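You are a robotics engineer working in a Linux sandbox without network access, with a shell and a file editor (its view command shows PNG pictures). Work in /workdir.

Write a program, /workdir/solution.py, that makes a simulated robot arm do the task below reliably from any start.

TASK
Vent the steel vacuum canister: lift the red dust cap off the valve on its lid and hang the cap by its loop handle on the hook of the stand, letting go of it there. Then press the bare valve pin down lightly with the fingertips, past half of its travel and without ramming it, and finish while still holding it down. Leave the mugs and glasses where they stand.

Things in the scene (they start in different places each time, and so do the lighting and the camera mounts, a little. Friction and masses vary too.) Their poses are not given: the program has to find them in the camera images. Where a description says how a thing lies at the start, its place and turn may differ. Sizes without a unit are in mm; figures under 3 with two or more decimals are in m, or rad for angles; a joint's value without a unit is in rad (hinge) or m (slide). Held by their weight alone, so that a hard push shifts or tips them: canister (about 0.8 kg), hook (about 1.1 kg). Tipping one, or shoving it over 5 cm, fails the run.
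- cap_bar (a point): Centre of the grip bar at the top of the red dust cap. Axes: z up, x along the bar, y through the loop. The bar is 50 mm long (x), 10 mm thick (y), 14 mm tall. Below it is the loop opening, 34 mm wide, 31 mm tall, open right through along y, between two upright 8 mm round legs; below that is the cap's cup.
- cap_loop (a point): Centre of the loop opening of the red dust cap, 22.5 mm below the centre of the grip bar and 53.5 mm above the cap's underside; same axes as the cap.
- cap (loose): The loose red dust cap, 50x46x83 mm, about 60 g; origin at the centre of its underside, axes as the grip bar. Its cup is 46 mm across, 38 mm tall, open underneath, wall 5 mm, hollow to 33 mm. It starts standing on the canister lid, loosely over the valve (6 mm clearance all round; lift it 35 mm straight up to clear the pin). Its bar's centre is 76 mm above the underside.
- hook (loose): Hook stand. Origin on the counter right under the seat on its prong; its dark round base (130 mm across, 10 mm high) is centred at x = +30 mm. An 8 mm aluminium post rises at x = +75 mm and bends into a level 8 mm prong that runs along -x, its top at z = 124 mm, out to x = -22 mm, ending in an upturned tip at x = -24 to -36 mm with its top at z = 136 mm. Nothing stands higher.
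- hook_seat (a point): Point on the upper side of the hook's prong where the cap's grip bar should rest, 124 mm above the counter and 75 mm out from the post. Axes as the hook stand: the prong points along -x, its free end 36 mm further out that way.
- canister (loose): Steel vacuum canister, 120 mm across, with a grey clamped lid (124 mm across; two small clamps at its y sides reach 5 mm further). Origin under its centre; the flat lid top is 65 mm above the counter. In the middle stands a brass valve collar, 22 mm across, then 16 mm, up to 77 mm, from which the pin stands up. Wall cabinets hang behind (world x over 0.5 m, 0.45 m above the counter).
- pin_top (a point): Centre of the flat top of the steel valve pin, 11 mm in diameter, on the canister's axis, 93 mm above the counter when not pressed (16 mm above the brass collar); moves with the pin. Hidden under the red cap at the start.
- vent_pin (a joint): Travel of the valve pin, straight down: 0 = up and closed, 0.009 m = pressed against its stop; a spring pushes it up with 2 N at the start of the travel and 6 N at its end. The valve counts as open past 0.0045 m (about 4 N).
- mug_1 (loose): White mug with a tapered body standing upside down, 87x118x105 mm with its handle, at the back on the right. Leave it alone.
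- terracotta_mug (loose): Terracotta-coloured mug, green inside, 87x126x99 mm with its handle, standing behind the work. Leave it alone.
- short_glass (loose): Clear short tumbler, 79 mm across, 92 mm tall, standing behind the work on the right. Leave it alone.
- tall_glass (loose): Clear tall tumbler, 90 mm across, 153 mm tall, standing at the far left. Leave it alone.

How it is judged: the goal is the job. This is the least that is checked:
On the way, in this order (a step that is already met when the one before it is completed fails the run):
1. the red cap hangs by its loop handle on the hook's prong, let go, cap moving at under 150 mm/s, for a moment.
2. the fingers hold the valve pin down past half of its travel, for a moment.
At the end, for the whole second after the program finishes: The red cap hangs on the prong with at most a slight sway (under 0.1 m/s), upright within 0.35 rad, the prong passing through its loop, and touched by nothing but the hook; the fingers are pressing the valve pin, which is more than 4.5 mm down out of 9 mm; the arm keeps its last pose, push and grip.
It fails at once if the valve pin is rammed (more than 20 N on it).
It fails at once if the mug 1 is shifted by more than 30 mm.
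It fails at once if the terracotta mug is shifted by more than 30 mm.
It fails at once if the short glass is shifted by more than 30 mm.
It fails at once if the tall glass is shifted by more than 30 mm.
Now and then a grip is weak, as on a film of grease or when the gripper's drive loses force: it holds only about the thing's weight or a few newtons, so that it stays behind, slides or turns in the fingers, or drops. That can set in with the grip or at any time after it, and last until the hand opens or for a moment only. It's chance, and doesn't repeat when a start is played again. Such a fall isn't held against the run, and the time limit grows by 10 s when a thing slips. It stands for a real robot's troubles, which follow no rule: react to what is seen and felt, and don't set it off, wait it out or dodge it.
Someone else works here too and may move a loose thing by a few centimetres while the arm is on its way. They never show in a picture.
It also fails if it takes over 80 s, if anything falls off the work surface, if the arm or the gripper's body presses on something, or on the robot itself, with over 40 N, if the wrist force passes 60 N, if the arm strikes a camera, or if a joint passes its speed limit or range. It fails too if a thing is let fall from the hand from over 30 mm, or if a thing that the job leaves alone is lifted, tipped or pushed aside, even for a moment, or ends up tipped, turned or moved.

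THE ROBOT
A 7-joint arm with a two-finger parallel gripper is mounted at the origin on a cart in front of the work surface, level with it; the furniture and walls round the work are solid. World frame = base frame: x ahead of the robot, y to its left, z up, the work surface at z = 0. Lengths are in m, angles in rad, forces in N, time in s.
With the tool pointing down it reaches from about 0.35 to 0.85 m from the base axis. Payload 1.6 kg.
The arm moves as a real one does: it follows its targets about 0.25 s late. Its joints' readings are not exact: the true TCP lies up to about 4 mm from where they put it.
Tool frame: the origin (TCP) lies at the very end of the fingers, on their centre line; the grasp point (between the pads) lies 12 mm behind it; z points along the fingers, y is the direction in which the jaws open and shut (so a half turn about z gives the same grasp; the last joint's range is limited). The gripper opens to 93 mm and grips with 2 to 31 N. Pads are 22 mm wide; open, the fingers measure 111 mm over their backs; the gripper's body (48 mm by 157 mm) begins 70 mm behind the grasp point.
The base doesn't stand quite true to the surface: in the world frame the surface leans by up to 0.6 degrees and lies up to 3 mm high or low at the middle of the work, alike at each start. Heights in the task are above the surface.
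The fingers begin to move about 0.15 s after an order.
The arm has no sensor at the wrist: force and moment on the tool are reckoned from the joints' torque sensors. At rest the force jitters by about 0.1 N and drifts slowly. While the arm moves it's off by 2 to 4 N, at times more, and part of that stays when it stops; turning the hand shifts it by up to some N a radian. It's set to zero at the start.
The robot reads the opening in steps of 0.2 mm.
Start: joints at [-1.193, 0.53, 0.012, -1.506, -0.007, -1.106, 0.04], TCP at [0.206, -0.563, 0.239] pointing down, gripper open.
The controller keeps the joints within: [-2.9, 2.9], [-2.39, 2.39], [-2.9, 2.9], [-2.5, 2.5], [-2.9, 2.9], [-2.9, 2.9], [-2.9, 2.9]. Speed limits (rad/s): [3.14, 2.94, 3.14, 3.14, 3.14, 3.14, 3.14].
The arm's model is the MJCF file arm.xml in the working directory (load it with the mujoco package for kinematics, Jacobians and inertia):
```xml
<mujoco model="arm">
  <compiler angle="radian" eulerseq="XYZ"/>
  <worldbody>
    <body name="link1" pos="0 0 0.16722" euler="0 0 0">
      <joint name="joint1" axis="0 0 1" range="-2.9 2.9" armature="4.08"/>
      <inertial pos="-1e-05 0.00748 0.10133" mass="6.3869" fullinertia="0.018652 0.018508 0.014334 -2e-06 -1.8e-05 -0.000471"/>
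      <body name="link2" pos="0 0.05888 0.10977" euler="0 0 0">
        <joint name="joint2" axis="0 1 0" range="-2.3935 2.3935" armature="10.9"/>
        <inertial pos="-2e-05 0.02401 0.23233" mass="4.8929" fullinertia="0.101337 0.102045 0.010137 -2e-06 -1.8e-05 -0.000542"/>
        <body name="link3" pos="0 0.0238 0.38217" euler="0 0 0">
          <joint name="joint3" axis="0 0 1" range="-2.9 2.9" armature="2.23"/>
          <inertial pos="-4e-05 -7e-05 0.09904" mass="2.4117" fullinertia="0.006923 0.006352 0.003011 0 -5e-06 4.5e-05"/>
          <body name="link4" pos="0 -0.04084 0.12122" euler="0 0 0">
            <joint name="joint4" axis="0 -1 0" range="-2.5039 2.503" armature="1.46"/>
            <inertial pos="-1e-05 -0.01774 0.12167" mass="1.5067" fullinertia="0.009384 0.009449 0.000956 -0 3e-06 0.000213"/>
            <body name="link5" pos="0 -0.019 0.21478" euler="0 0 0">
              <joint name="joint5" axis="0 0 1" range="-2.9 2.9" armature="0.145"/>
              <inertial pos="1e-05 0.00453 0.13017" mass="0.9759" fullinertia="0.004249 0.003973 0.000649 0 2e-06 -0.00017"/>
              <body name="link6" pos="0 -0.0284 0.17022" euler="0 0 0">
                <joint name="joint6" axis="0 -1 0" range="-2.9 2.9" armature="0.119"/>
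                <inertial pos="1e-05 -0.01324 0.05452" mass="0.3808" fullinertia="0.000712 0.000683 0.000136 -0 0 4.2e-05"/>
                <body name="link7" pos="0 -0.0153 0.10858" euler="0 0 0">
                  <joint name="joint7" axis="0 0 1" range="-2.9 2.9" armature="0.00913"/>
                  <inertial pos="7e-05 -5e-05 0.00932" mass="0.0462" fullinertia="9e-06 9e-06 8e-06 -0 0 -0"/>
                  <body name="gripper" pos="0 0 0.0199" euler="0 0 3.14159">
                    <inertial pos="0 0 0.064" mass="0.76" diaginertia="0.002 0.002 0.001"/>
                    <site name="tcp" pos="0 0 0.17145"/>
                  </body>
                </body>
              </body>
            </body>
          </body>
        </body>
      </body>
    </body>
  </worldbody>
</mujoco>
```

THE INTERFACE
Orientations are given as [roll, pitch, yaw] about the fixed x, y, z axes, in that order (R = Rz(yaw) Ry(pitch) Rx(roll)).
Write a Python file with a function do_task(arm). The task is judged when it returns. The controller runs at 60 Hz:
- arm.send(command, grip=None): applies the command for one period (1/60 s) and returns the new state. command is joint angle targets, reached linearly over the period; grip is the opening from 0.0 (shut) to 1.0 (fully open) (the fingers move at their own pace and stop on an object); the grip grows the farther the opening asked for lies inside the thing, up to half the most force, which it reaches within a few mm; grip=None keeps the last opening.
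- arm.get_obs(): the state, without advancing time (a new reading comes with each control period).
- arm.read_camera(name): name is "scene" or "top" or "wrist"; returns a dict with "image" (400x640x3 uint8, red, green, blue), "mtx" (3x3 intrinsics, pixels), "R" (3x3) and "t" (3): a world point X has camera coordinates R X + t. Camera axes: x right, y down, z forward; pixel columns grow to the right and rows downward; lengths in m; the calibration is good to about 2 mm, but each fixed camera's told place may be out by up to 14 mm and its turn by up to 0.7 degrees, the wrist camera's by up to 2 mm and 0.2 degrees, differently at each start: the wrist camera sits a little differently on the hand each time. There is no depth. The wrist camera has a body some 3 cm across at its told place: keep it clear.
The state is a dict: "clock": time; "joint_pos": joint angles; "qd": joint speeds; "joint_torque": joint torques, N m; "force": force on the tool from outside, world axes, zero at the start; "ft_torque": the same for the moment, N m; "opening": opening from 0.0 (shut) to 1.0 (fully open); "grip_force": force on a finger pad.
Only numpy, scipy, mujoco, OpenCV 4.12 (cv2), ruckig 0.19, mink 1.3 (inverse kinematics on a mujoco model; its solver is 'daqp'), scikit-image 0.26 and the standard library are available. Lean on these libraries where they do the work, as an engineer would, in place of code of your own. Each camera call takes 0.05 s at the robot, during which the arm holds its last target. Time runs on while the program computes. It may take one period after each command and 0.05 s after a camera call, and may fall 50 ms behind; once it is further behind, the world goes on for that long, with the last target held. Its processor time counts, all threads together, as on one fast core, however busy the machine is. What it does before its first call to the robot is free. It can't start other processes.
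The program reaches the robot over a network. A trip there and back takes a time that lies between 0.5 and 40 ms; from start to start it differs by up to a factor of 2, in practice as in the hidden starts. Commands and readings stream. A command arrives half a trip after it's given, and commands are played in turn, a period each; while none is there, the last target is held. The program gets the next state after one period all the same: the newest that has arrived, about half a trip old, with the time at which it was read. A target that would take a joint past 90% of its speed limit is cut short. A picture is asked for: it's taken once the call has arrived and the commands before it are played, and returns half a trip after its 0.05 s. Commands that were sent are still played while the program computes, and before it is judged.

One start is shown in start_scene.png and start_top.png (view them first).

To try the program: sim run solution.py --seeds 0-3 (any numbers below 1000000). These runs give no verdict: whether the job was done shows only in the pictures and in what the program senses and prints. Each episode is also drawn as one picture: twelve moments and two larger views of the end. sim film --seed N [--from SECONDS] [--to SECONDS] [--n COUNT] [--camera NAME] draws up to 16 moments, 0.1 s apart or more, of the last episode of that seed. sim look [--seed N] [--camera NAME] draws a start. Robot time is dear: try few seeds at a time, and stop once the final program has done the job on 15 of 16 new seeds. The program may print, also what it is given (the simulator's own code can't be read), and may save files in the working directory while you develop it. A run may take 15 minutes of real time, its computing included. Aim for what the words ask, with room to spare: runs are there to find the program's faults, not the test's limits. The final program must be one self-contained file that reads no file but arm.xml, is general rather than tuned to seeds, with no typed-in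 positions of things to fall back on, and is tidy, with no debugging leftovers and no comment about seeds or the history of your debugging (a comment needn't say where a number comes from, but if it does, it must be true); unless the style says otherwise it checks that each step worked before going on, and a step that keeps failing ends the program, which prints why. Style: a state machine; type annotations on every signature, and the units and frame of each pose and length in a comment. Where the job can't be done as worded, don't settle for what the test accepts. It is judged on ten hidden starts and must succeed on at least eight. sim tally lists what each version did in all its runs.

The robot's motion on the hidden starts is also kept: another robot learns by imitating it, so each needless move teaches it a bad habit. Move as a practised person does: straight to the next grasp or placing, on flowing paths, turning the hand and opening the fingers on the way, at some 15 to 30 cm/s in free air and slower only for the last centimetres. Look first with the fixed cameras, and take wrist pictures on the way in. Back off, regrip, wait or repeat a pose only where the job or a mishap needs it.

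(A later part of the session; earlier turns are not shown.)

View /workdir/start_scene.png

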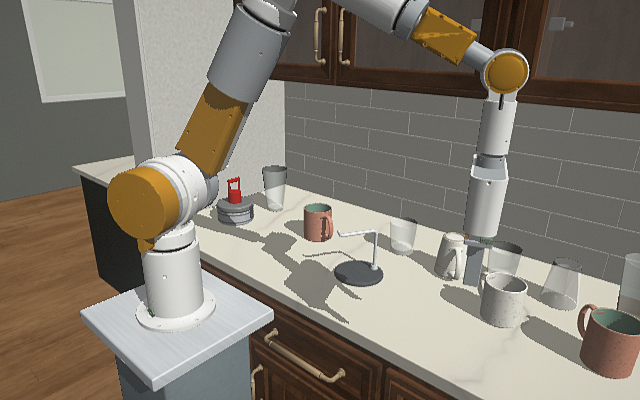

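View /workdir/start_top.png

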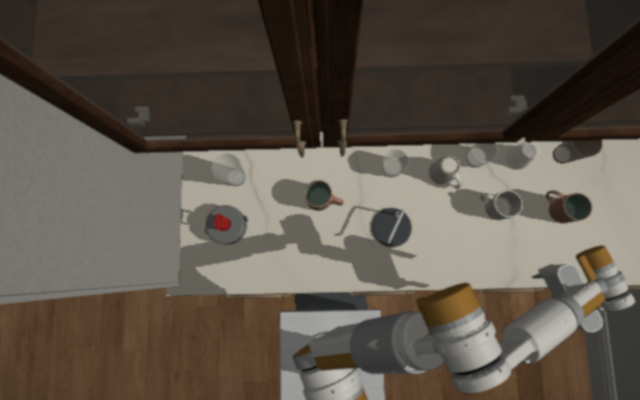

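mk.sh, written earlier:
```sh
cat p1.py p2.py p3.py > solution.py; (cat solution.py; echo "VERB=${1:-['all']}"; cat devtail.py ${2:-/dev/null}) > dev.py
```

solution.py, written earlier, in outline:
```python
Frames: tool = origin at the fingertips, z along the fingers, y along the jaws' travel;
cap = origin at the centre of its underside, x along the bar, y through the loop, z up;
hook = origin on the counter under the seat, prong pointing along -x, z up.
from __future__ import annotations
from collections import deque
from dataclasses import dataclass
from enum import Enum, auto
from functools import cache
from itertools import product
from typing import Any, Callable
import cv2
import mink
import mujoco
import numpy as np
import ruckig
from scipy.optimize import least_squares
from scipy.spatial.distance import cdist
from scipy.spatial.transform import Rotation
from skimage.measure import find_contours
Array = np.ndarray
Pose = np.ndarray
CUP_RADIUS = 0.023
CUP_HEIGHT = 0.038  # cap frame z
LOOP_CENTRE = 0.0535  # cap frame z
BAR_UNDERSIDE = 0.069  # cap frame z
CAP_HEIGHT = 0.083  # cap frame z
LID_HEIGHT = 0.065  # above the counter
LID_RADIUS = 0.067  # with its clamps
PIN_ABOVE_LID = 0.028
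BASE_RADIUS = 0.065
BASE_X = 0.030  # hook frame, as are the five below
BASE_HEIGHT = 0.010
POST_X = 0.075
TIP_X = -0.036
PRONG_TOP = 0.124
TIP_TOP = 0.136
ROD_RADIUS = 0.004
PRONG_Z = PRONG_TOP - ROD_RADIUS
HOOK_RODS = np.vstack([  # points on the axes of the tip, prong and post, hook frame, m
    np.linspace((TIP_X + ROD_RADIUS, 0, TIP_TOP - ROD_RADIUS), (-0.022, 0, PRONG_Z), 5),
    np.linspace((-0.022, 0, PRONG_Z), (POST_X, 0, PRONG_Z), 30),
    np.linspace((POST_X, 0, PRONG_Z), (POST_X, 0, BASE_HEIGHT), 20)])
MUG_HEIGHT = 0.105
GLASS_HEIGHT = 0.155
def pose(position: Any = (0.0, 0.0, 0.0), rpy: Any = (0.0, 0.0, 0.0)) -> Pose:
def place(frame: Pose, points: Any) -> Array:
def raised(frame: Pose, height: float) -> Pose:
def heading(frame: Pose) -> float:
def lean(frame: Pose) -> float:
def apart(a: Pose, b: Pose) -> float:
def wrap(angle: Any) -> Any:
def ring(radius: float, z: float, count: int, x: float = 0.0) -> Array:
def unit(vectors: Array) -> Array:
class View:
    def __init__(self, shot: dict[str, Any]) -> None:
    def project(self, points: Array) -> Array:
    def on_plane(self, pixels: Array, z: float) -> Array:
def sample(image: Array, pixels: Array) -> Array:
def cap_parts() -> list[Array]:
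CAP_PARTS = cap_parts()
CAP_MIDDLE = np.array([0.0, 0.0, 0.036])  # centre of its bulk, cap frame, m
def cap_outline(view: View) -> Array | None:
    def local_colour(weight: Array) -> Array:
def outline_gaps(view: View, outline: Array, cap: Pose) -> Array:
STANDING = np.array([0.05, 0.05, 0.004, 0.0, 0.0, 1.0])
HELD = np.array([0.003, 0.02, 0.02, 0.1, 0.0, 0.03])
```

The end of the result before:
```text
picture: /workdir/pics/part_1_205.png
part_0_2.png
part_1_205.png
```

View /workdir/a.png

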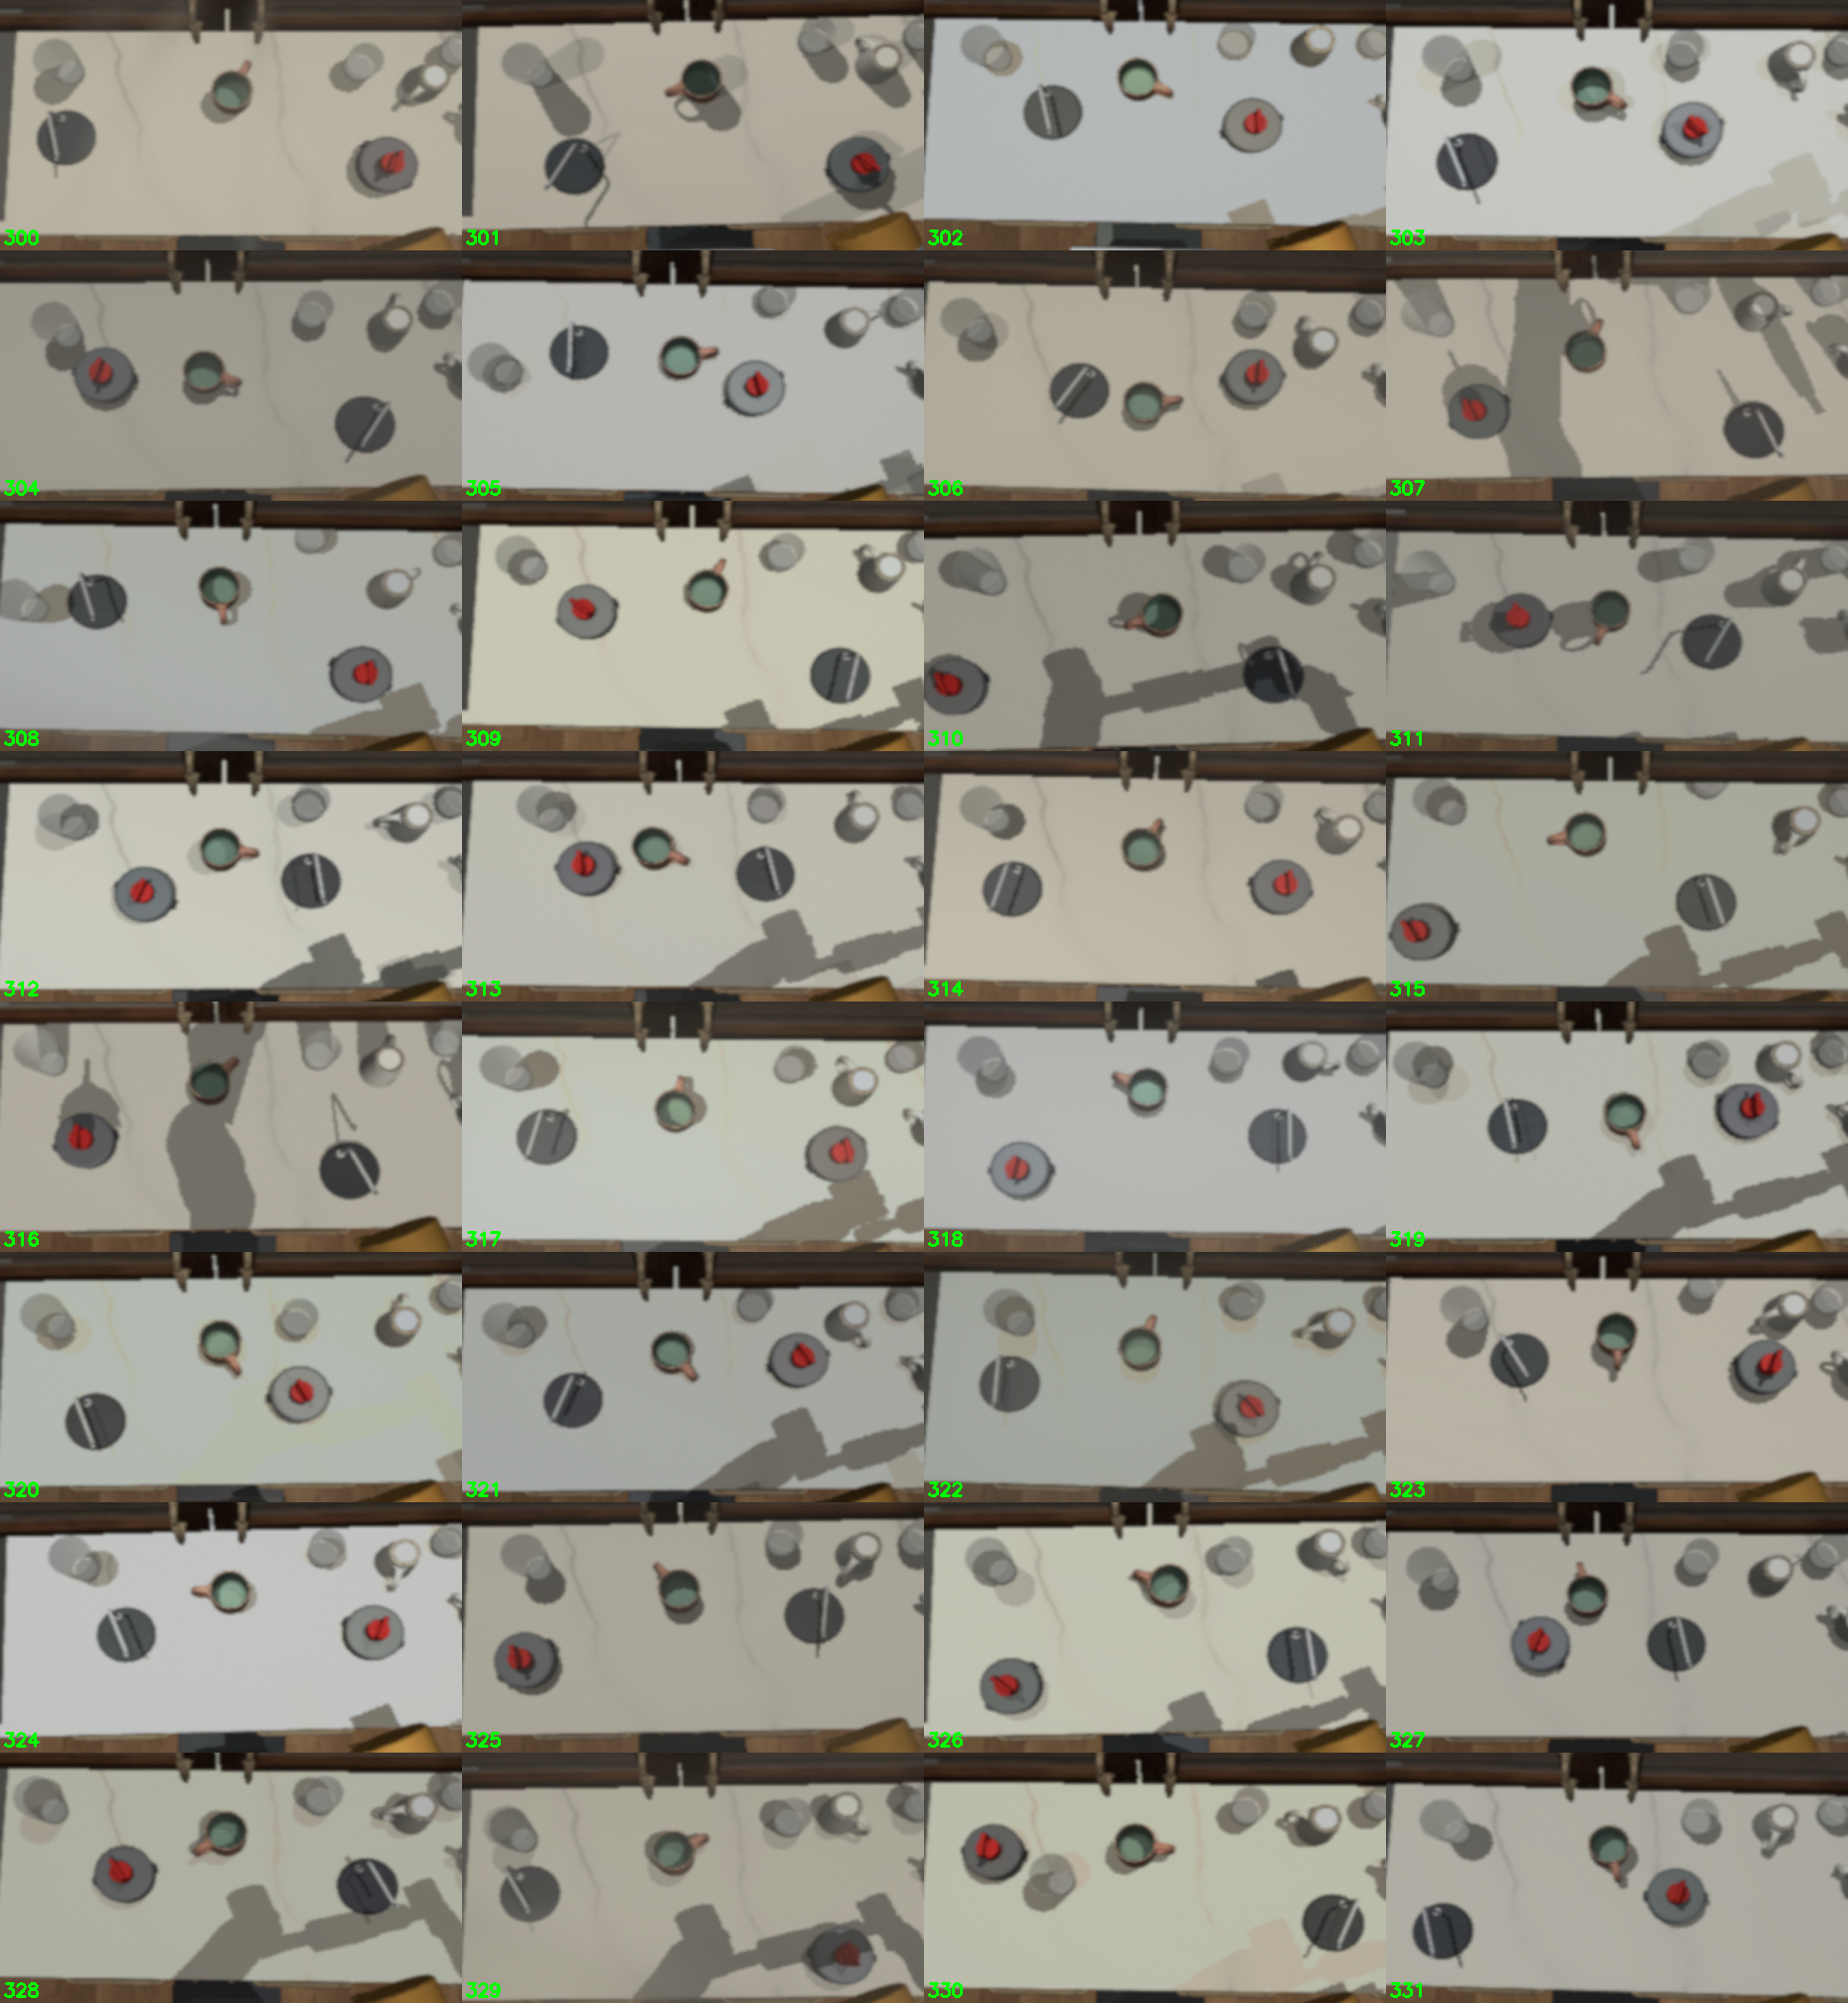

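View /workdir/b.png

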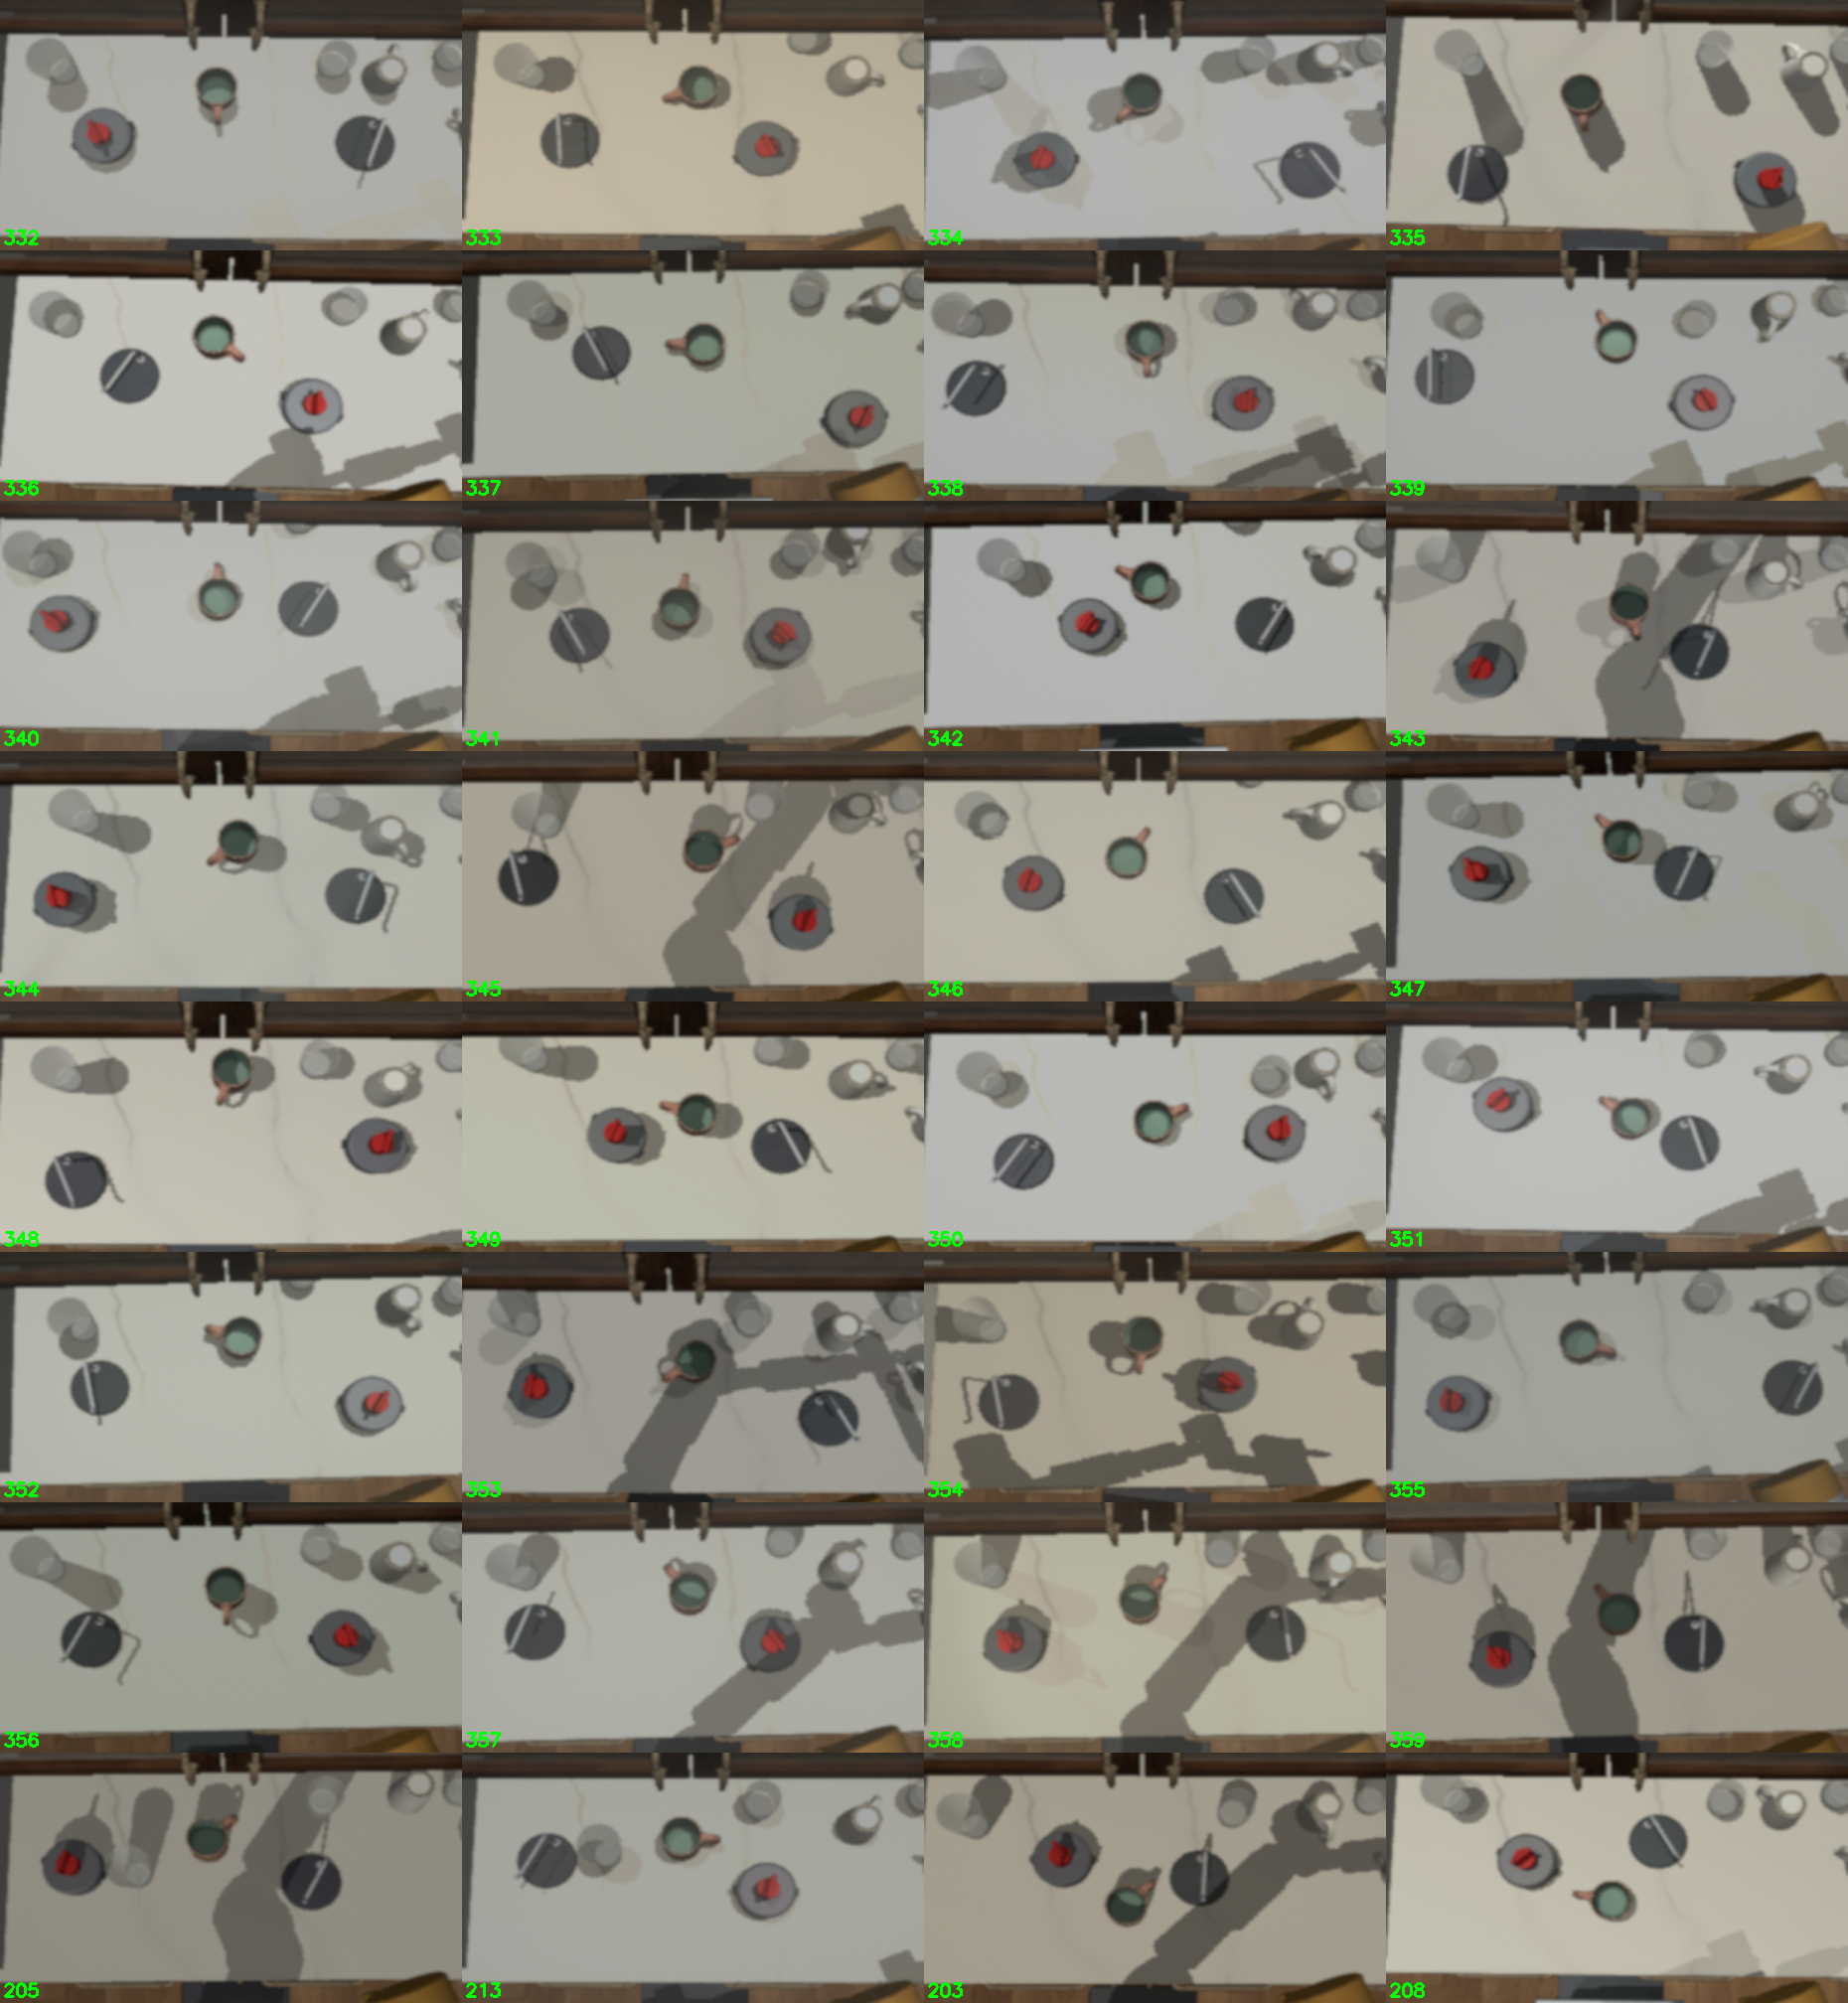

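```bash
cd /workdir; cat > probe2.py <<'E'
import sys;sys.path.insert(0,'/workdir')
from solution import Job,heading,np
import pickle
def do_task(arm):
    j=Job(arm);j.survey();print((j.lid[:2]*1000).round(),round(heading(j.cap),2),(j.hook[:2,3]*1000).round(),round(heading(j.hook),2),len(j.mug))
E
for s in 310 315 330 319 208 305 308 338 339 351 329 353 311 317 318; do sim run probe2.py --seeds $s | grep -v -e peaks -e printed -e drawn -e ' run$'| paste - -; done
python - <<'E'
from solution import *
import pickle
log,pics=pickle.load(open('dat/r_7a0ea9.pkl','rb'));v=View(pics[4][1]);print('wall',v.on_plane(np.array([[252,37.],[500,3]]),0.))
log,pics=pickle.load(open('dat/r_540cc1.pkl','rb'))
for i in range(6):
    d=pickle.load(open(f'dat/s{i}.pkl','rb'));v=View(d['top']);g=v.image.mean(2)
    r=[np.argmax(g[100:200,u]>100)+100 for u in(260,370)];print(v.on_plane(np.array([[260,r[0]],[370,r[1]]],float),.45).round(3).tolist(), v.on_plane(np.array([np.argmax(g[265,120:260]>110)+120,265.]),0).round(3))
E
```

View /workdir/pics/part_1_205.png

```text
seed 310: ran (1.56 s, 0.07 s of it while the program computed)	    [358. 393.] 0.37 [ 336. -281.] 0.22 139
seed 315: ran (1.54 s, 0.06 s of it while the program computed)	    [314. 383.] 0.55 [ 359. -219.] 0.3 85
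seed 330: ran (1.58 s, 0.1 s of it while the program computed)	    [519. 325.] 2.94 [ 350. -379.] -0.42 126
seed 319: ran (1.61 s, 0.1 s of it while the program computed)	    [ 484. -288.] -3.14 [426. 199.] 0.22 122
seed 208: ran (1.58 s, 0.09 s of it while the program computed)	    [464. 178.] 2.23 [ 490. -117.] 0.54 58
seed 305: ran (1.57 s, 0.09 s of it while the program computed)	    [ 442. -146.] 0.24 [497. 232.] 0.02 124
seed 308: ran (1.57 s, 0.08 s of it while the program computed)	    [ 337. -294.] -3.11 [468. 260.] 0.3 121
seed 338: ran (1.57 s, 0.09 s of it while the program computed)	    [ 396. -238.] 3.07 [402. 346.] -0.5 83
seed 339: ran (1.58 s, 0.09 s of it while the program computed)	    [ 383. -181.] 0.5 [412. 368.] 0.06 83
seed 351: ran (1.59 s, 0.1 s of it while the program computed)	    [491. 226.] 2.36 [ 383. -195.] 0.3 73
seed 329: ran (1.57 s, 0.08 s of it while the program computed)	    [ 285. -320.] 0.4 [410. 315.] 0.54 42
seed 353: ran (1.58 s, 0.07 s of it while the program computed)	    [438. 296.] -0.11 [ 349. -337.] 0.5 133
seed 311: ran (1.57 s, 0.08 s of it while the program computed)	    [481. 202.] 3.1 [ 420. -200.] -0.5 51
seed 317: ran (1.59 s, 0.08 s of it while the program computed)	    [ 405. -343.] 0.2 [414. 288.] -0.22 10
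seed 318: ran (1.57 s, 0.08 s of it while the program computed)	    [331. 254.] -0.17 [ 390. -295.] -0.02 83
wall [[0.2407039  0.48855484 0.        ]
 [0.48528084 0.48584386 0.        ]]
[[0.57, 0.153, 0.45], [0.57, -0.094, 0.45]] [0.308 0.488 0.   ]
[[0.551, 0.142, 0.45], [0.549, -0.102, 0.45]] [0.273 0.504 0.   ]
[[0.572, 0.142, 0.45], [0.573, -0.114, 0.45]] [0.305 0.493 0.   ]
[[0.562, 0.136, 0.45], [0.561, -0.116, 0.45]] [0.286 0.476 0.   ]
[[0.549, 0.13, 0.45], [0.548, -0.113, 0.45]] [0.322 0.488 0.   ]
[[0.56, 0.138, 0.45], [0.557, -0.114, 0.45]] [0.303 0.482 0.   ]
```

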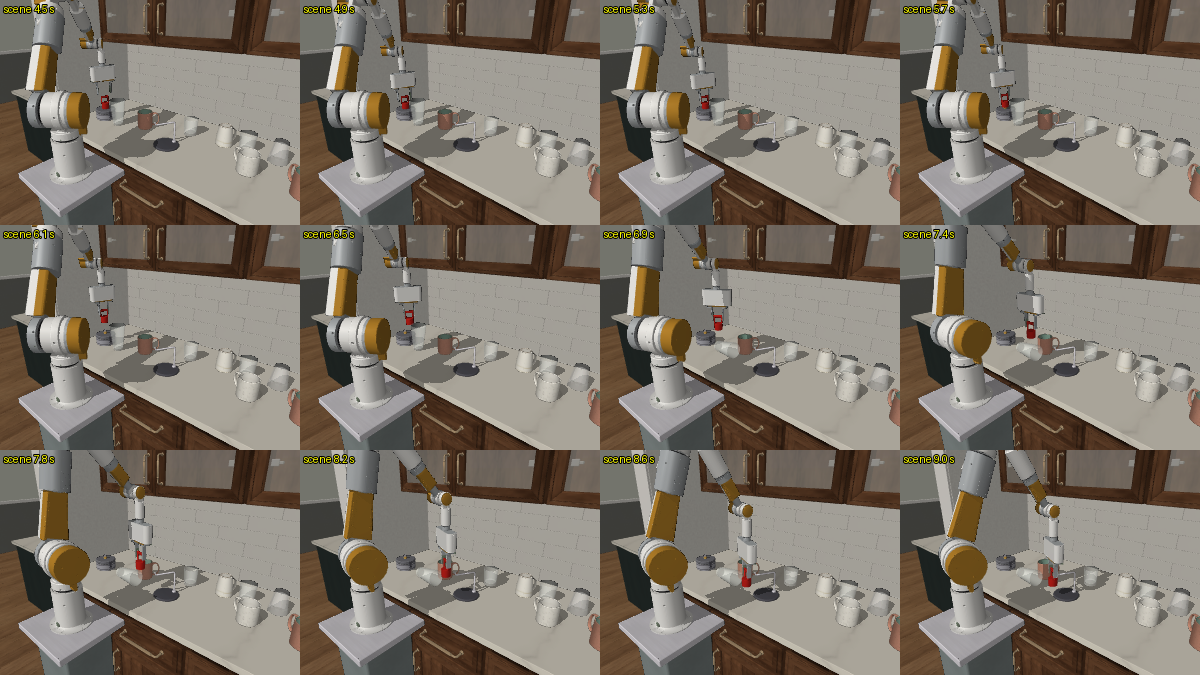

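```bash
cd /workdir && cat p1.py
```

```bash
cd /workdir && cat p2.py; cat mk.sh devtail.py
```

```bash
cd /workdir && cat p3.py
```

```text
"""Vent the canister: hang its red cap on the hook, then hold the valve pin down.

Lengths are in m, angles in rad, forces in N and times in s, unless a comment says px.
A Pose is a 4x4 transform, in the world (base) frame unless a comment names another.
Frames: tool = origin at the fingertips, z along the fingers, y along the jaws' travel;
cap = origin at the centre of its underside, x along the bar, y through the loop, z up;
hook = origin on the counter under the seat, prong pointing along -x, z up.

The cap is gripped across the two ends of its bar. That leaves the loop free for the prong and
keeps the cap in the wrist camera's sight. Things are located by fitting their known shapes to
the pictures. `Job` is the state machine.
"""
from __future__ import annotations

from collections import deque
from dataclasses import dataclass
from enum import Enum, auto
from functools import cache
from itertools import product
from typing import Any, Callable

import cv2
import mink
import mujoco
import numpy as np
import ruckig
from scipy.optimize import least_squares
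from scipy.spatial.distance import cdist
from scipy.spatial.transform import Rotation
from skimage.measure import find_contours

Array = np.ndarray
Pose = np.ndarray

cv2.setNumThreads(1)

# Sizes of the things, m.
CUP_RADIUS = 0.023
CUP_HEIGHT = 0.038  # cap frame z
LOOP_CENTRE = 0.0535  # cap frame z
BAR_UNDERSIDE = 0.069  # cap frame z
CAP_HEIGHT = 0.083  # cap frame z
LID_HEIGHT = 0.065  # above the counter
LID_RADIUS = 0.067  # with its clamps
PIN_ABOVE_LID = 0.028
BASE_RADIUS = 0.065
BASE_X = 0.030  # hook frame, as are the five below
BASE_HEIGHT = 0.010
POST_X = 0.075
TIP_X = -0.036
PRONG_TOP = 0.124
TIP_TOP = 0.136
ROD_RADIUS = 0.004
PRONG_Z = PRONG_TOP - ROD_RADIUS
HOOK_RODS = np.vstack([  # points on the axes of the tip, prong and post, hook frame, m
    np.linspace((TIP_X + ROD_RADIUS, 0, TIP_TOP - ROD_RADIUS), (-0.022, 0, PRONG_Z), 5),
    np.linspace((-0.022, 0, PRONG_Z), (POST_X, 0, PRONG_Z), 30),
    np.linspace((POST_X, 0, PRONG_Z), (POST_X, 0, BASE_HEIGHT), 20)])
MUG_HEIGHT = 0.105
GLASS_HEIGHT = 0.155


# ---------------------------------------------------------------- geometry

def pose(position: Any = (0.0, 0.0, 0.0), rpy: Any = (0.0, 0.0, 0.0)) -> Pose:
    """Transform from a position (m) and roll, pitch, yaw (rad) in its parent frame."""
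    quaternion, rotation, result = np.empty(4), np.empty(9), np.eye(4)
    mujoco.mju_euler2Quat(quaternion, np.asarray(rpy, float), "XYZ")
    mujoco.mju_quat2Mat(rotation, quaternion)
    result[:3, :3], result[:3, 3] = rotation.reshape(3, 3), position
    return result


def place(frame: Pose, points: Any) -> Array:
    """Points (m) given in `frame`, expressed in the frame's parent."""
    return np.asarray(points) @ frame[:3, :3].T + frame[:3, 3]


def raised(frame: Pose, height: float) -> Pose:
    """The pose moved up the world's z by `height` (m)."""
    return pose((0.0, 0.0, height)) @ frame


def heading(frame: Pose) -> float:
    """Direction of the frame's x axis about the world's z (rad)."""
    return float(np.arctan2(frame[1, 0], frame[0, 0]))


def lean(frame: Pose) -> float:
    """Angle between the frame's z axis and its parent's (rad)."""
    return float(np.arccos(np.clip(frame[2, 2], -1.0, 1.0)))


def apart(a: Pose, b: Pose) -> float:
    """Level distance between the origins of two poses (m)."""
    return float(np.linalg.norm(a[:2, 3] - b[:2, 3]))


def wrap(angle: Any) -> Any:
    """Angle (rad) brought into -pi..pi."""
    return (angle + np.pi) % (2 * np.pi) - np.pi


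def ring(radius: float, z: float, count: int, x: float = 0.0) -> Array:
    """Points (m) on a level circle about (x, 0, z)."""
    turn = np.linspace(0.0, 2 * np.pi, count, endpoint=False)
    return np.c_[x + radius * np.cos(turn), radius * np.sin(turn), np.full(count, z)]


def unit(vectors: Array) -> Array:
    return vectors / (np.linalg.norm(vectors, axis=-1, keepdims=True) + 1e-12)


# ---------------------------------------------------------------- vision

class View:
    """One picture with its calibration."""

    def __init__(self, shot: dict[str, Any]) -> None:
        self.image = np.asarray(shot["image"], np.float32)
        self.intrinsics = np.asarray(shot["mtx"], float)  # px
        self.extrinsics = np.eye(4)  # world -> camera, m
        self.extrinsics[:3, :3], self.extrinsics[:3, 3] = shot["R"], shot["t"]
        self.pose = np.linalg.inv(self.extrinsics)
        self.eye = self.pose[:3, 3]  # world, m
        self.matrix = self.intrinsics @ self.extrinsics[:3]

    def project(self, points: Array) -> Array:
        """World points (m) -> px."""
        h = points @ self.matrix[:, :3].T + self.matrix[:, 3]
        return h[..., :2] / np.maximum(h[..., 2:], 1e-3)

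    def on_plane(self, pixels: Array, z: float) -> Array:
        """Px -> world points (m) at height `z`."""
        rays = np.insert(pixels, 2, 1.0, axis=-1) @ np.linalg.inv(self.matrix[:, :3]).T
        return self.eye + rays * (z - self.eye[2]) / rays[..., 2:]


def sample(image: Array, pixels: Array) -> Array:
    """Image values at an (n, m, 2) array of px; NaN outside the picture."""
    return cv2.remap(image, pixels.astype(np.float32), None, cv2.INTER_LINEAR,
                     borderMode=cv2.BORDER_CONSTANT, borderValue=(np.nan,) * 4)


def cap_parts() -> list[Array]:
    """The cap as it looks: vertices (cap frame, m) of its convex cup, rounded bar and legs."""
    ball = np.vstack([ring(np.cos(up), np.sin(up), 8) for up in (-1.18, -0.39, 0.39, 1.18)])
    ball = place(pose(rpy=(0, 0, np.pi / 8)), ball)
    ball /= np.abs(ball).max(axis=0)
    half, rounding = np.array([0.025, 0.005, 0.007]), np.array([0.002, 0.004, 0.004])
    bar = ball * rounding + np.sign(ball) * (half - rounding) + (0.0, 0.0, 0.076)
    cup = np.vstack([ring(0.0218, 0.0, 24), ring(0.0229, CUP_HEIGHT, 24)])
    legs = [np.vstack([ring(ROD_RADIUS, z, 12, x) for z in (CUP_HEIGHT, 0.072)])
            for x in (-0.021, 0.021)]
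    return [cup, bar, *legs]


CAP_PARTS = cap_parts()
CAP_MIDDLE = np.array([0.0, 0.0, 0.036])  # centre of its bulk, cap frame, m


def cap_outline(view: View) -> Array | None:
    """Sub-pixel outline (px) of the largest pure red patch, if it is wholly in the picture."""
    red, green, blue = cv2.split(view.image)
    excess = red - green
    black = np.percentile(green[::4, ::4], 0.2)  # haze lifts the darkest tones
    mask = ((excess > 0.33 * (red - black) + 4)
            & (np.abs(green - blue) < 0.12 * excess + 2)).astype(np.uint8)
    square = np.ones((3, 3), np.uint8)
    solid = cv2.morphologyEx(mask, cv2.MORPH_OPEN, square)
    count, labels, stats, _ = cv2.connectedComponentsWithStats(
        cv2.dilate(mask, square, iterations=2))
    if not solid.any():
        return None
    label = int(np.bincount(labels[solid > 0], excess[solid > 0] ** 2, count).argmax())
    x, y, width, height = stats[label, :4]
    if min(x, y) == 0 or x + width == mask.shape[1] or y + height == mask.shape[0]:
        return None
    window = np.s_[y:y + height, x:x + width]
    mask, image = mask[window] * (labels[window] == label), view.image[window]
    core, wide = cv2.erode(mask, square), cv2.dilate(mask, square)

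    def local_colour(weight: Array) -> Array:
        weight = weight.astype(np.float32) + 1e-6
        return (cv2.GaussianBlur(image * weight[..., None], (7, 7), 0.9)
                / cv2.GaussianBlur(weight, (7, 7), 0.9)[..., None])

    # The outline runs where a pixel is half cap colour and half background colour.
    back = local_colour(1 - wide + 0.002 * (1 - mask))
    contrast = local_colour(core + 0.002 * mask) - back
    cover = ((image - back) * contrast).sum(axis=2) / ((contrast ** 2).sum(axis=2) + 1)
    points = np.vstack(find_contours(np.clip(cover, core, wide), 0.5))[:, ::-1] + (x, y)
    return points[::len(points) // 120 + 1]


def outline_gaps(view: View, outline: Array, cap: Pose) -> Array:
    """Signed distance (px) of each outline point from the silhouette of a cap at `cap`.
    Points far inside count for less: something may stand in front of the cap there."""
    gaps = np.full(len(outline), np.inf)
    for part in CAP_PARTS:
        pixels = view.project(place(cap, part))
        hull = pixels[cv2.convexHull(pixels.astype(np.float32), returnPoints=False)[:, 0]]
        normals = unit(np.diff(hull, axis=0, append=hull[:1])[:, ::-1] * (1, -1))
        gaps = np.minimum(gaps, (outline @ normals.T - (normals * hull).sum(axis=1)).max(axis=1))
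    return np.where(gaps > 0, gaps, -np.log1p(np.abs(gaps)))


# How far a fit may stray from its guess: along (m) and about (rad) the cap's axes; 0 = fixed.
STANDING = np.array([0.05, 0.05, 0.004, 0.0, 0.0, 1.0])
HELD = np.array([0.003, 0.02, 0.02, 0.1, 0.0, 0.03])
FREE = np.array([0.02, 0.02, 0.02, 0.3, 0.3, 0.5])
GOOD_FIT = 0.7  # mean outline gap, px


def fit_cap(view: View, outline: Array, guesses: list[Pose], spread: Array,
            tries: int = 1) -> tuple[Pose, float]:
    """Refine the best `tries` guesses; return the best cap pose and its mean gap (px)."""
    free = spread > 0

    def nudged(guess: Pose, values: Array) -> Pose:
        step = np.zeros(6)
        step[free] = values * spread[free]
        change = pose(step[:3] + CAP_MIDDLE, step[3:])
        change[:3, 3] -= change[:3, :3] @ CAP_MIDDLE
        return guess @ change

    def misfit(cap: Pose) -> float:
        return float(np.abs(outline_gaps(view, outline, cap)).mean())

    def refine(guess: Pose) -> Pose:
        def residuals(values: Array) -> Array:
            return np.r_[outline_gaps(view, outline, nudged(guess, values)), values]

        return nudged(guess, least_squares(residuals, np.zeros(free.sum()), loss="soft_l1",
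                                           f_scale=0.5, ftol=3e-3, max_nfev=12).x)

    best = min(map(refine, sorted(guesses, key=misfit)[:tries]), key=misfit)
    return best, misfit(best)


def cap_guesses(view: View, outline: Array, middle_z: float, turns: list[Pose]) -> list[Pose]:
    """Caps with the given turns, centred on the outline, their middle at world z `middle_z` (m)."""
    guesses = []
    seen = cv2.convexHull(outline.astype(np.float32))
    target = view.on_plane(centroid(seen), middle_z)
    for turn in turns:
        cap = pose(target - place(turn, CAP_MIDDLE)) @ turn
        shown = cv2.convexHull(view.project(place(cap, np.vstack(CAP_PARTS))).astype(np.float32))
        guesses.append(pose(target - view.on_plane(centroid(shown), middle_z)) @ cap)
    return guesses


def centroid(polygon: Array) -> Array:
    """Centre of area of a polygon (px)."""
    moments = cv2.moments(polygon)
    return np.array([moments["m10"], moments["m01"]]) / max(moments["m00"], 1e-6)


def see_standing_cap(view: View, outline: Array, floor_z: float) -> tuple[Pose, float]:
    """Fit a cap standing upright at about world z `floor_z` (m)."""
    turns = [pose(rpy=(0, 0, yaw)) for yaw in np.arange(12) * np.pi / 12]
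    guesses = cap_guesses(view, outline, floor_z + CAP_MIDDLE[2], turns)
    return fit_cap(view, outline, guesses, STANDING, tries=2)


def see_fallen_cap(view: View, outline: Array, floor_z: float) -> tuple[Pose, float]:
    """Fit a cap that stands, leans or lies on a floor at about world z `floor_z` (m)."""
    # On the cup's side, rolled one way or the other, or tipped over onto the bar (rad).
    rests = [(np.pi / 2, roll) for roll in (-1.0, -0.5, 0.0, 0.5, 1.0)] + [(2.0, 0.0)]
    lying = [pose(rpy=(0, tip, yaw)) @ pose(rpy=(0, 0, np.pi / 2 + roll))
             for yaw in np.arange(24) * np.pi / 12 for tip, roll in rests]
    standing = see_standing_cap(view, outline, floor_z)
    if standing[1] < 0.6 * GOOD_FIT and abs(standing[0][2, 3] - floor_z) < 0.015:
        return standing
    guesses = cap_guesses(view, outline, floor_z + CUP_RADIUS, lying)
    return min(fit_cap(view, outline, guesses, FREE, tries=6),
               fit_cap(view, outline, [standing[0]], FREE), key=lambda fit: fit[1])


@cache
def rod_samples() -> tuple[Array, Array]:
    """Points (hook frame, m) on the straight parts of the prong, tip and post, and the rod's
    direction at each."""
    rods = (((-0.020, 0, PRONG_Z), (0.062, 0, PRONG_Z), 24),
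            ((-0.025, 0, 0.123), (-0.031, 0, 0.131), 3),
            ((POST_X, 0, 0.035), (POST_X, 0, 0.105), 9))
    along = [np.tile(unit(np.subtract(end, start)), (count, 1)) for start, end, count in rods]
    return np.vstack([np.linspace(*rod) for rod in rods]), np.vstack(along)


def off_the_prong(view: View, outline: Array, hook: Pose) -> Array:
    """The outline (px) without the points where the prong may cover the cap."""
    axis = place(hook, HOOK_RODS[HOOK_RODS[:, 0] < POST_X - 0.01])
    width = (ROD_RADIUS + 0.002) * view.intrinsics[0, 0] / np.linalg.norm(axis - view.eye, axis=1)
    return outline[(cdist(outline, view.project(axis)) > width).all(axis=1)]


def find_hook(view: View, region: Array, floor_z: float, yaws: Array) -> Pose:
    """Coarse search: the dark base among the world points `region` (m), then the rod's yaw."""
    shade = np.log(cv2.GaussianBlur(view.image.mean(axis=2), (3, 3), 0) + 10)
    centres = np.c_[region, np.full(len(region), floor_z + BASE_HEIGHT / 2)]
    inside, outside = (sample(shade, view.project(centres[:, None] + ring(radius, 0.0, 24)))
                       for radius in (BASE_RADIUS - 0.007, BASE_RADIUS + 0.007))
    score = np.nan_to_num(np.clip(outside - inside, -0.2, 0.5), nan=0.25).sum(axis=1)
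    best = centres[score.argmax(), :2]
    near = (score > 0.9 * score.max()) & (np.linalg.norm(region - best, axis=1) < 0.012)
    centre = region[near].mean(axis=0) if near.any() else best

    def rod_contrast(hook: Pose) -> float:
        axis, along = rod_samples()
        across = 0.001 * unit(np.cross(along, axis - place(np.linalg.inv(hook), view.eye)))
        strip = axis[:, None] + across[:, None] * np.arange(-10, 11, 1)[:, None]  # 1 mm apart
        values = sample(shade, view.project(place(hook, strip)))
        left, middle, right = values[:, :7], values[:, 7:14], values[:, 14:]
        ridge = np.minimum(np.abs(middle - left), np.abs(middle - right))
        ridge = np.where(middle > np.minimum(left, right), ridge, ridge / 2)  # may be a shadow
        return float(np.nansum(np.sqrt(ridge), axis=0).max())

    return max((pose((*centre, floor_z), (0, 0, yaw)) @ pose((-BASE_X, 0, 0)) for yaw in yaws),
               key=rod_contrast)


def hook_outline(view: View, hook: Pose) -> tuple[Array, Array, int]:
    """Points (hook frame, m) on the hook's silhouette, the outward normal of each in the picture,
    and how many of them, from the first, belong to the base."""
    eye = place(np.linalg.inv(hook), view.eye)
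    rim = ring(BASE_RADIUS - 0.0005, 0.0, 60, BASE_X)
    outward = unit(rim - (BASE_X, 0.0, 0.0))
    facing = ((eye - rim) * outward).sum(axis=1) > 0
    rim[:, 2] = np.where(facing, 0.0005, BASE_HEIGHT - 0.002)
    axis, along = rod_samples()
    pixels = view.project(place(hook, axis))
    post = along[:, 0] == 0
    shown = ~post | (cdist(pixels, pixels[~post]).min(axis=1) > 18)  # the prong may hide the post
    axis, along = axis[shown], along[shown]
    across = (ROD_RADIUS - 0.0002) * unit(np.cross(along, axis - eye))

    points = np.vstack([rim, axis + across, axis - across])
    tangents = np.vstack([np.cross((0, 0, 1), outward), along, along])
    pixels, ahead, aside = (view.project(place(hook, points + step)) for step in (
        0.0, 0.001 * tangents, np.vstack([0.001 * outward, across, -across])))
    normals = unit((ahead - pixels)[:, ::-1] * (1, -1))
    normals *= np.sign(((aside - pixels) * normals).sum(axis=1, keepdims=True))
    return points, normals, len(rim)


def fit_hook(view: View, hook: Pose) -> tuple[Pose, float]:
    """Pull the hook's outline onto the picture's edges; return it and the share that matched."""
    grey = view.image.mean(axis=2)
    first_z = hook[2, 3]  # world, m
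    for reach in (8.0, 4.0, 2.5, 2.0):  # px
        points, normals, rim = hook_outline(view, hook)
        pixels = view.project(place(hook, points))
        shifts = np.arange(-reach - 1.0, reach + 1.1, 0.5)  # px along the normals
        profile = sample(grey, pixels[:, None] + normals[:, None] * shifts[:, None])
        slope = np.nan_to_num(profile[:, 2:] - profile[:, :-2])
        slope /= np.nan_to_num(profile).mean(axis=1, keepdims=True) + 20
        slope[rim:] = np.abs(slope[rim:])  # the base is dark, but the rod may be light or dark
        before, peak, after = slope[:, :-2], slope[:, 1:-1], slope[:, 2:]
        merit = np.sqrt(np.abs(peak)) * ((peak >= before) & (peak > after) & (peak > 0.03))
        merit = merit * np.exp(-0.5 * (shifts[2:-2] / reach) ** 2)
        rows = np.flatnonzero(merit.max(axis=1) > 0)
        if len(rows) < 30:
            return hook, 0.0
        at = (rows, merit[rows].argmax(axis=1))
        vertex = 0.25 * (before[at] - after[at]) / (before[at] - 2 * peak[at] + after[at])
        edges = pixels[rows] + normals[rows] * (shifts[2:-2][at[1]] + vertex)[:, None]

        def gaps(moved: Pose) -> Array:
            return ((view.project(place(moved, points[rows])) - edges) * normals[rows]).sum(axis=1)

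        def residuals(step: Array) -> Array:
            moved = hook @ pose(step[:3], step[3:])
            robust = np.arcsinh(gaps(moved) * 4 / reach) * reach / 4
            return np.r_[robust, (moved[2, 3] - first_z) / 0.005, moved[:2, 2] / 0.002]

        step = least_squares(residuals, np.zeros(6), ftol=1e-2, max_nfev=6,
                             x_scale=(0.001, 0.001, 0.002, 0.01, 0.01, 0.02)).x
        hook = hook @ pose(step[:3], step[3:])
    matched = np.isin(np.arange(len(points)), rows[np.abs(gaps(hook)) < 1.2])
    shown = np.isfinite(profile).all(axis=1)
    share = min(matched[part].sum() / max(shown[part].sum(), 36)
                for part in (np.s_[:rim], np.s_[rim:]))
    seat = place(hook, (0.0, 0.0, PRONG_TOP))  # world, m
    return pose(seat - (0.0, 0.0, PRONG_TOP), (0, 0, heading(hook))), float(share)


def grid(centre: Any, half: Any, step: float) -> Array:
    """World x, y (m) of a grid of points about `centre`."""
    axes = [np.arange(c - h, c + h + step / 2, step) for c, h in zip(centre, half)]
    return np.stack(np.meshgrid(*axes), axis=-1).reshape(-1, 2)


def see_hook(view: View, expected: Pose) -> Pose | None:
    """The hook in a wrist picture: where it was expected or, failing that, nearby."""
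    hook, share = fit_hook(view, expected)
    if share < 0.62:
        region = grid(place(expected, (BASE_X, 0, 0))[:2], (0.08, 0.08), 0.004)
        yaws = heading(expected) + np.arange(-0.8, 0.8, 0.04)
        again = fit_hook(view, find_hook(view, region, expected[2, 3], yaws))
        hook, share = max((hook, share), again, key=lambda fit: fit[1])
    return hook if share > 0.47 else None


def see_valve(view: View, lid: Array) -> Array | None:
    """Centre of the lid's top (world, m), from the brass collar near its last known centre."""
    z = lid[2] + 0.004  # height of the collar's wide step, world, m
    step, half = 0.0005, 0.10  # m
    cells = grid(lid[:2], (half, half), step)
    side = round(np.sqrt(len(cells)))
    cells = cells.reshape(side, side, 2)
    plan = np.nan_to_num(sample(view.image, view.project(np.insert(cells, 2, z, axis=2))))
    red, green, blue = cv2.split(plan)
    brass = (green - blue > 0.3 * green + 4) & (green > 0.55 * red) & (red > green)
    coloured = red - blue > 0.3 * red + 4
    count, labels, stats, _ = cv2.connectedComponentsWithStats(
        cv2.morphologyEx(brass.astype(np.uint8), cv2.MORPH_CLOSE, np.ones((7, 7), np.uint8)))
    for label in 1 + np.argsort(-stats[1:, cv2.CC_STAT_AREA])[:8]:
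        centre, radius = cv2.minEnclosingCircle(cells[labels == label].astype(np.float32) * 1000)
        centre, radius = np.array(centre) / 1000, radius / 1000
        if not 0.009 < radius < 0.0135:
            continue
        distance = np.linalg.norm(cells - centre, axis=2)
        if coloured[(distance > 0.016) & (distance < 0.04)].mean() < 0.1:  # grey lid all round
            return np.r_[centre, lid[2]]
    return None


def see_mug(view: View, region: Array) -> Array:
    """Those of the world x, y points `region` (m) at which the terracotta mug shows."""
    points = np.c_[region, np.full(len(region), 0.8 * MUG_HEIGHT)]
    red, green, blue = sample(view.image, view.project(points)[None])[0].T
    outside = (red - green > 0.17 * red) & (green - blue > 0.2 * (red - green))
    inside = green - red > 0.13 * green
    return region[outside | inside]
```

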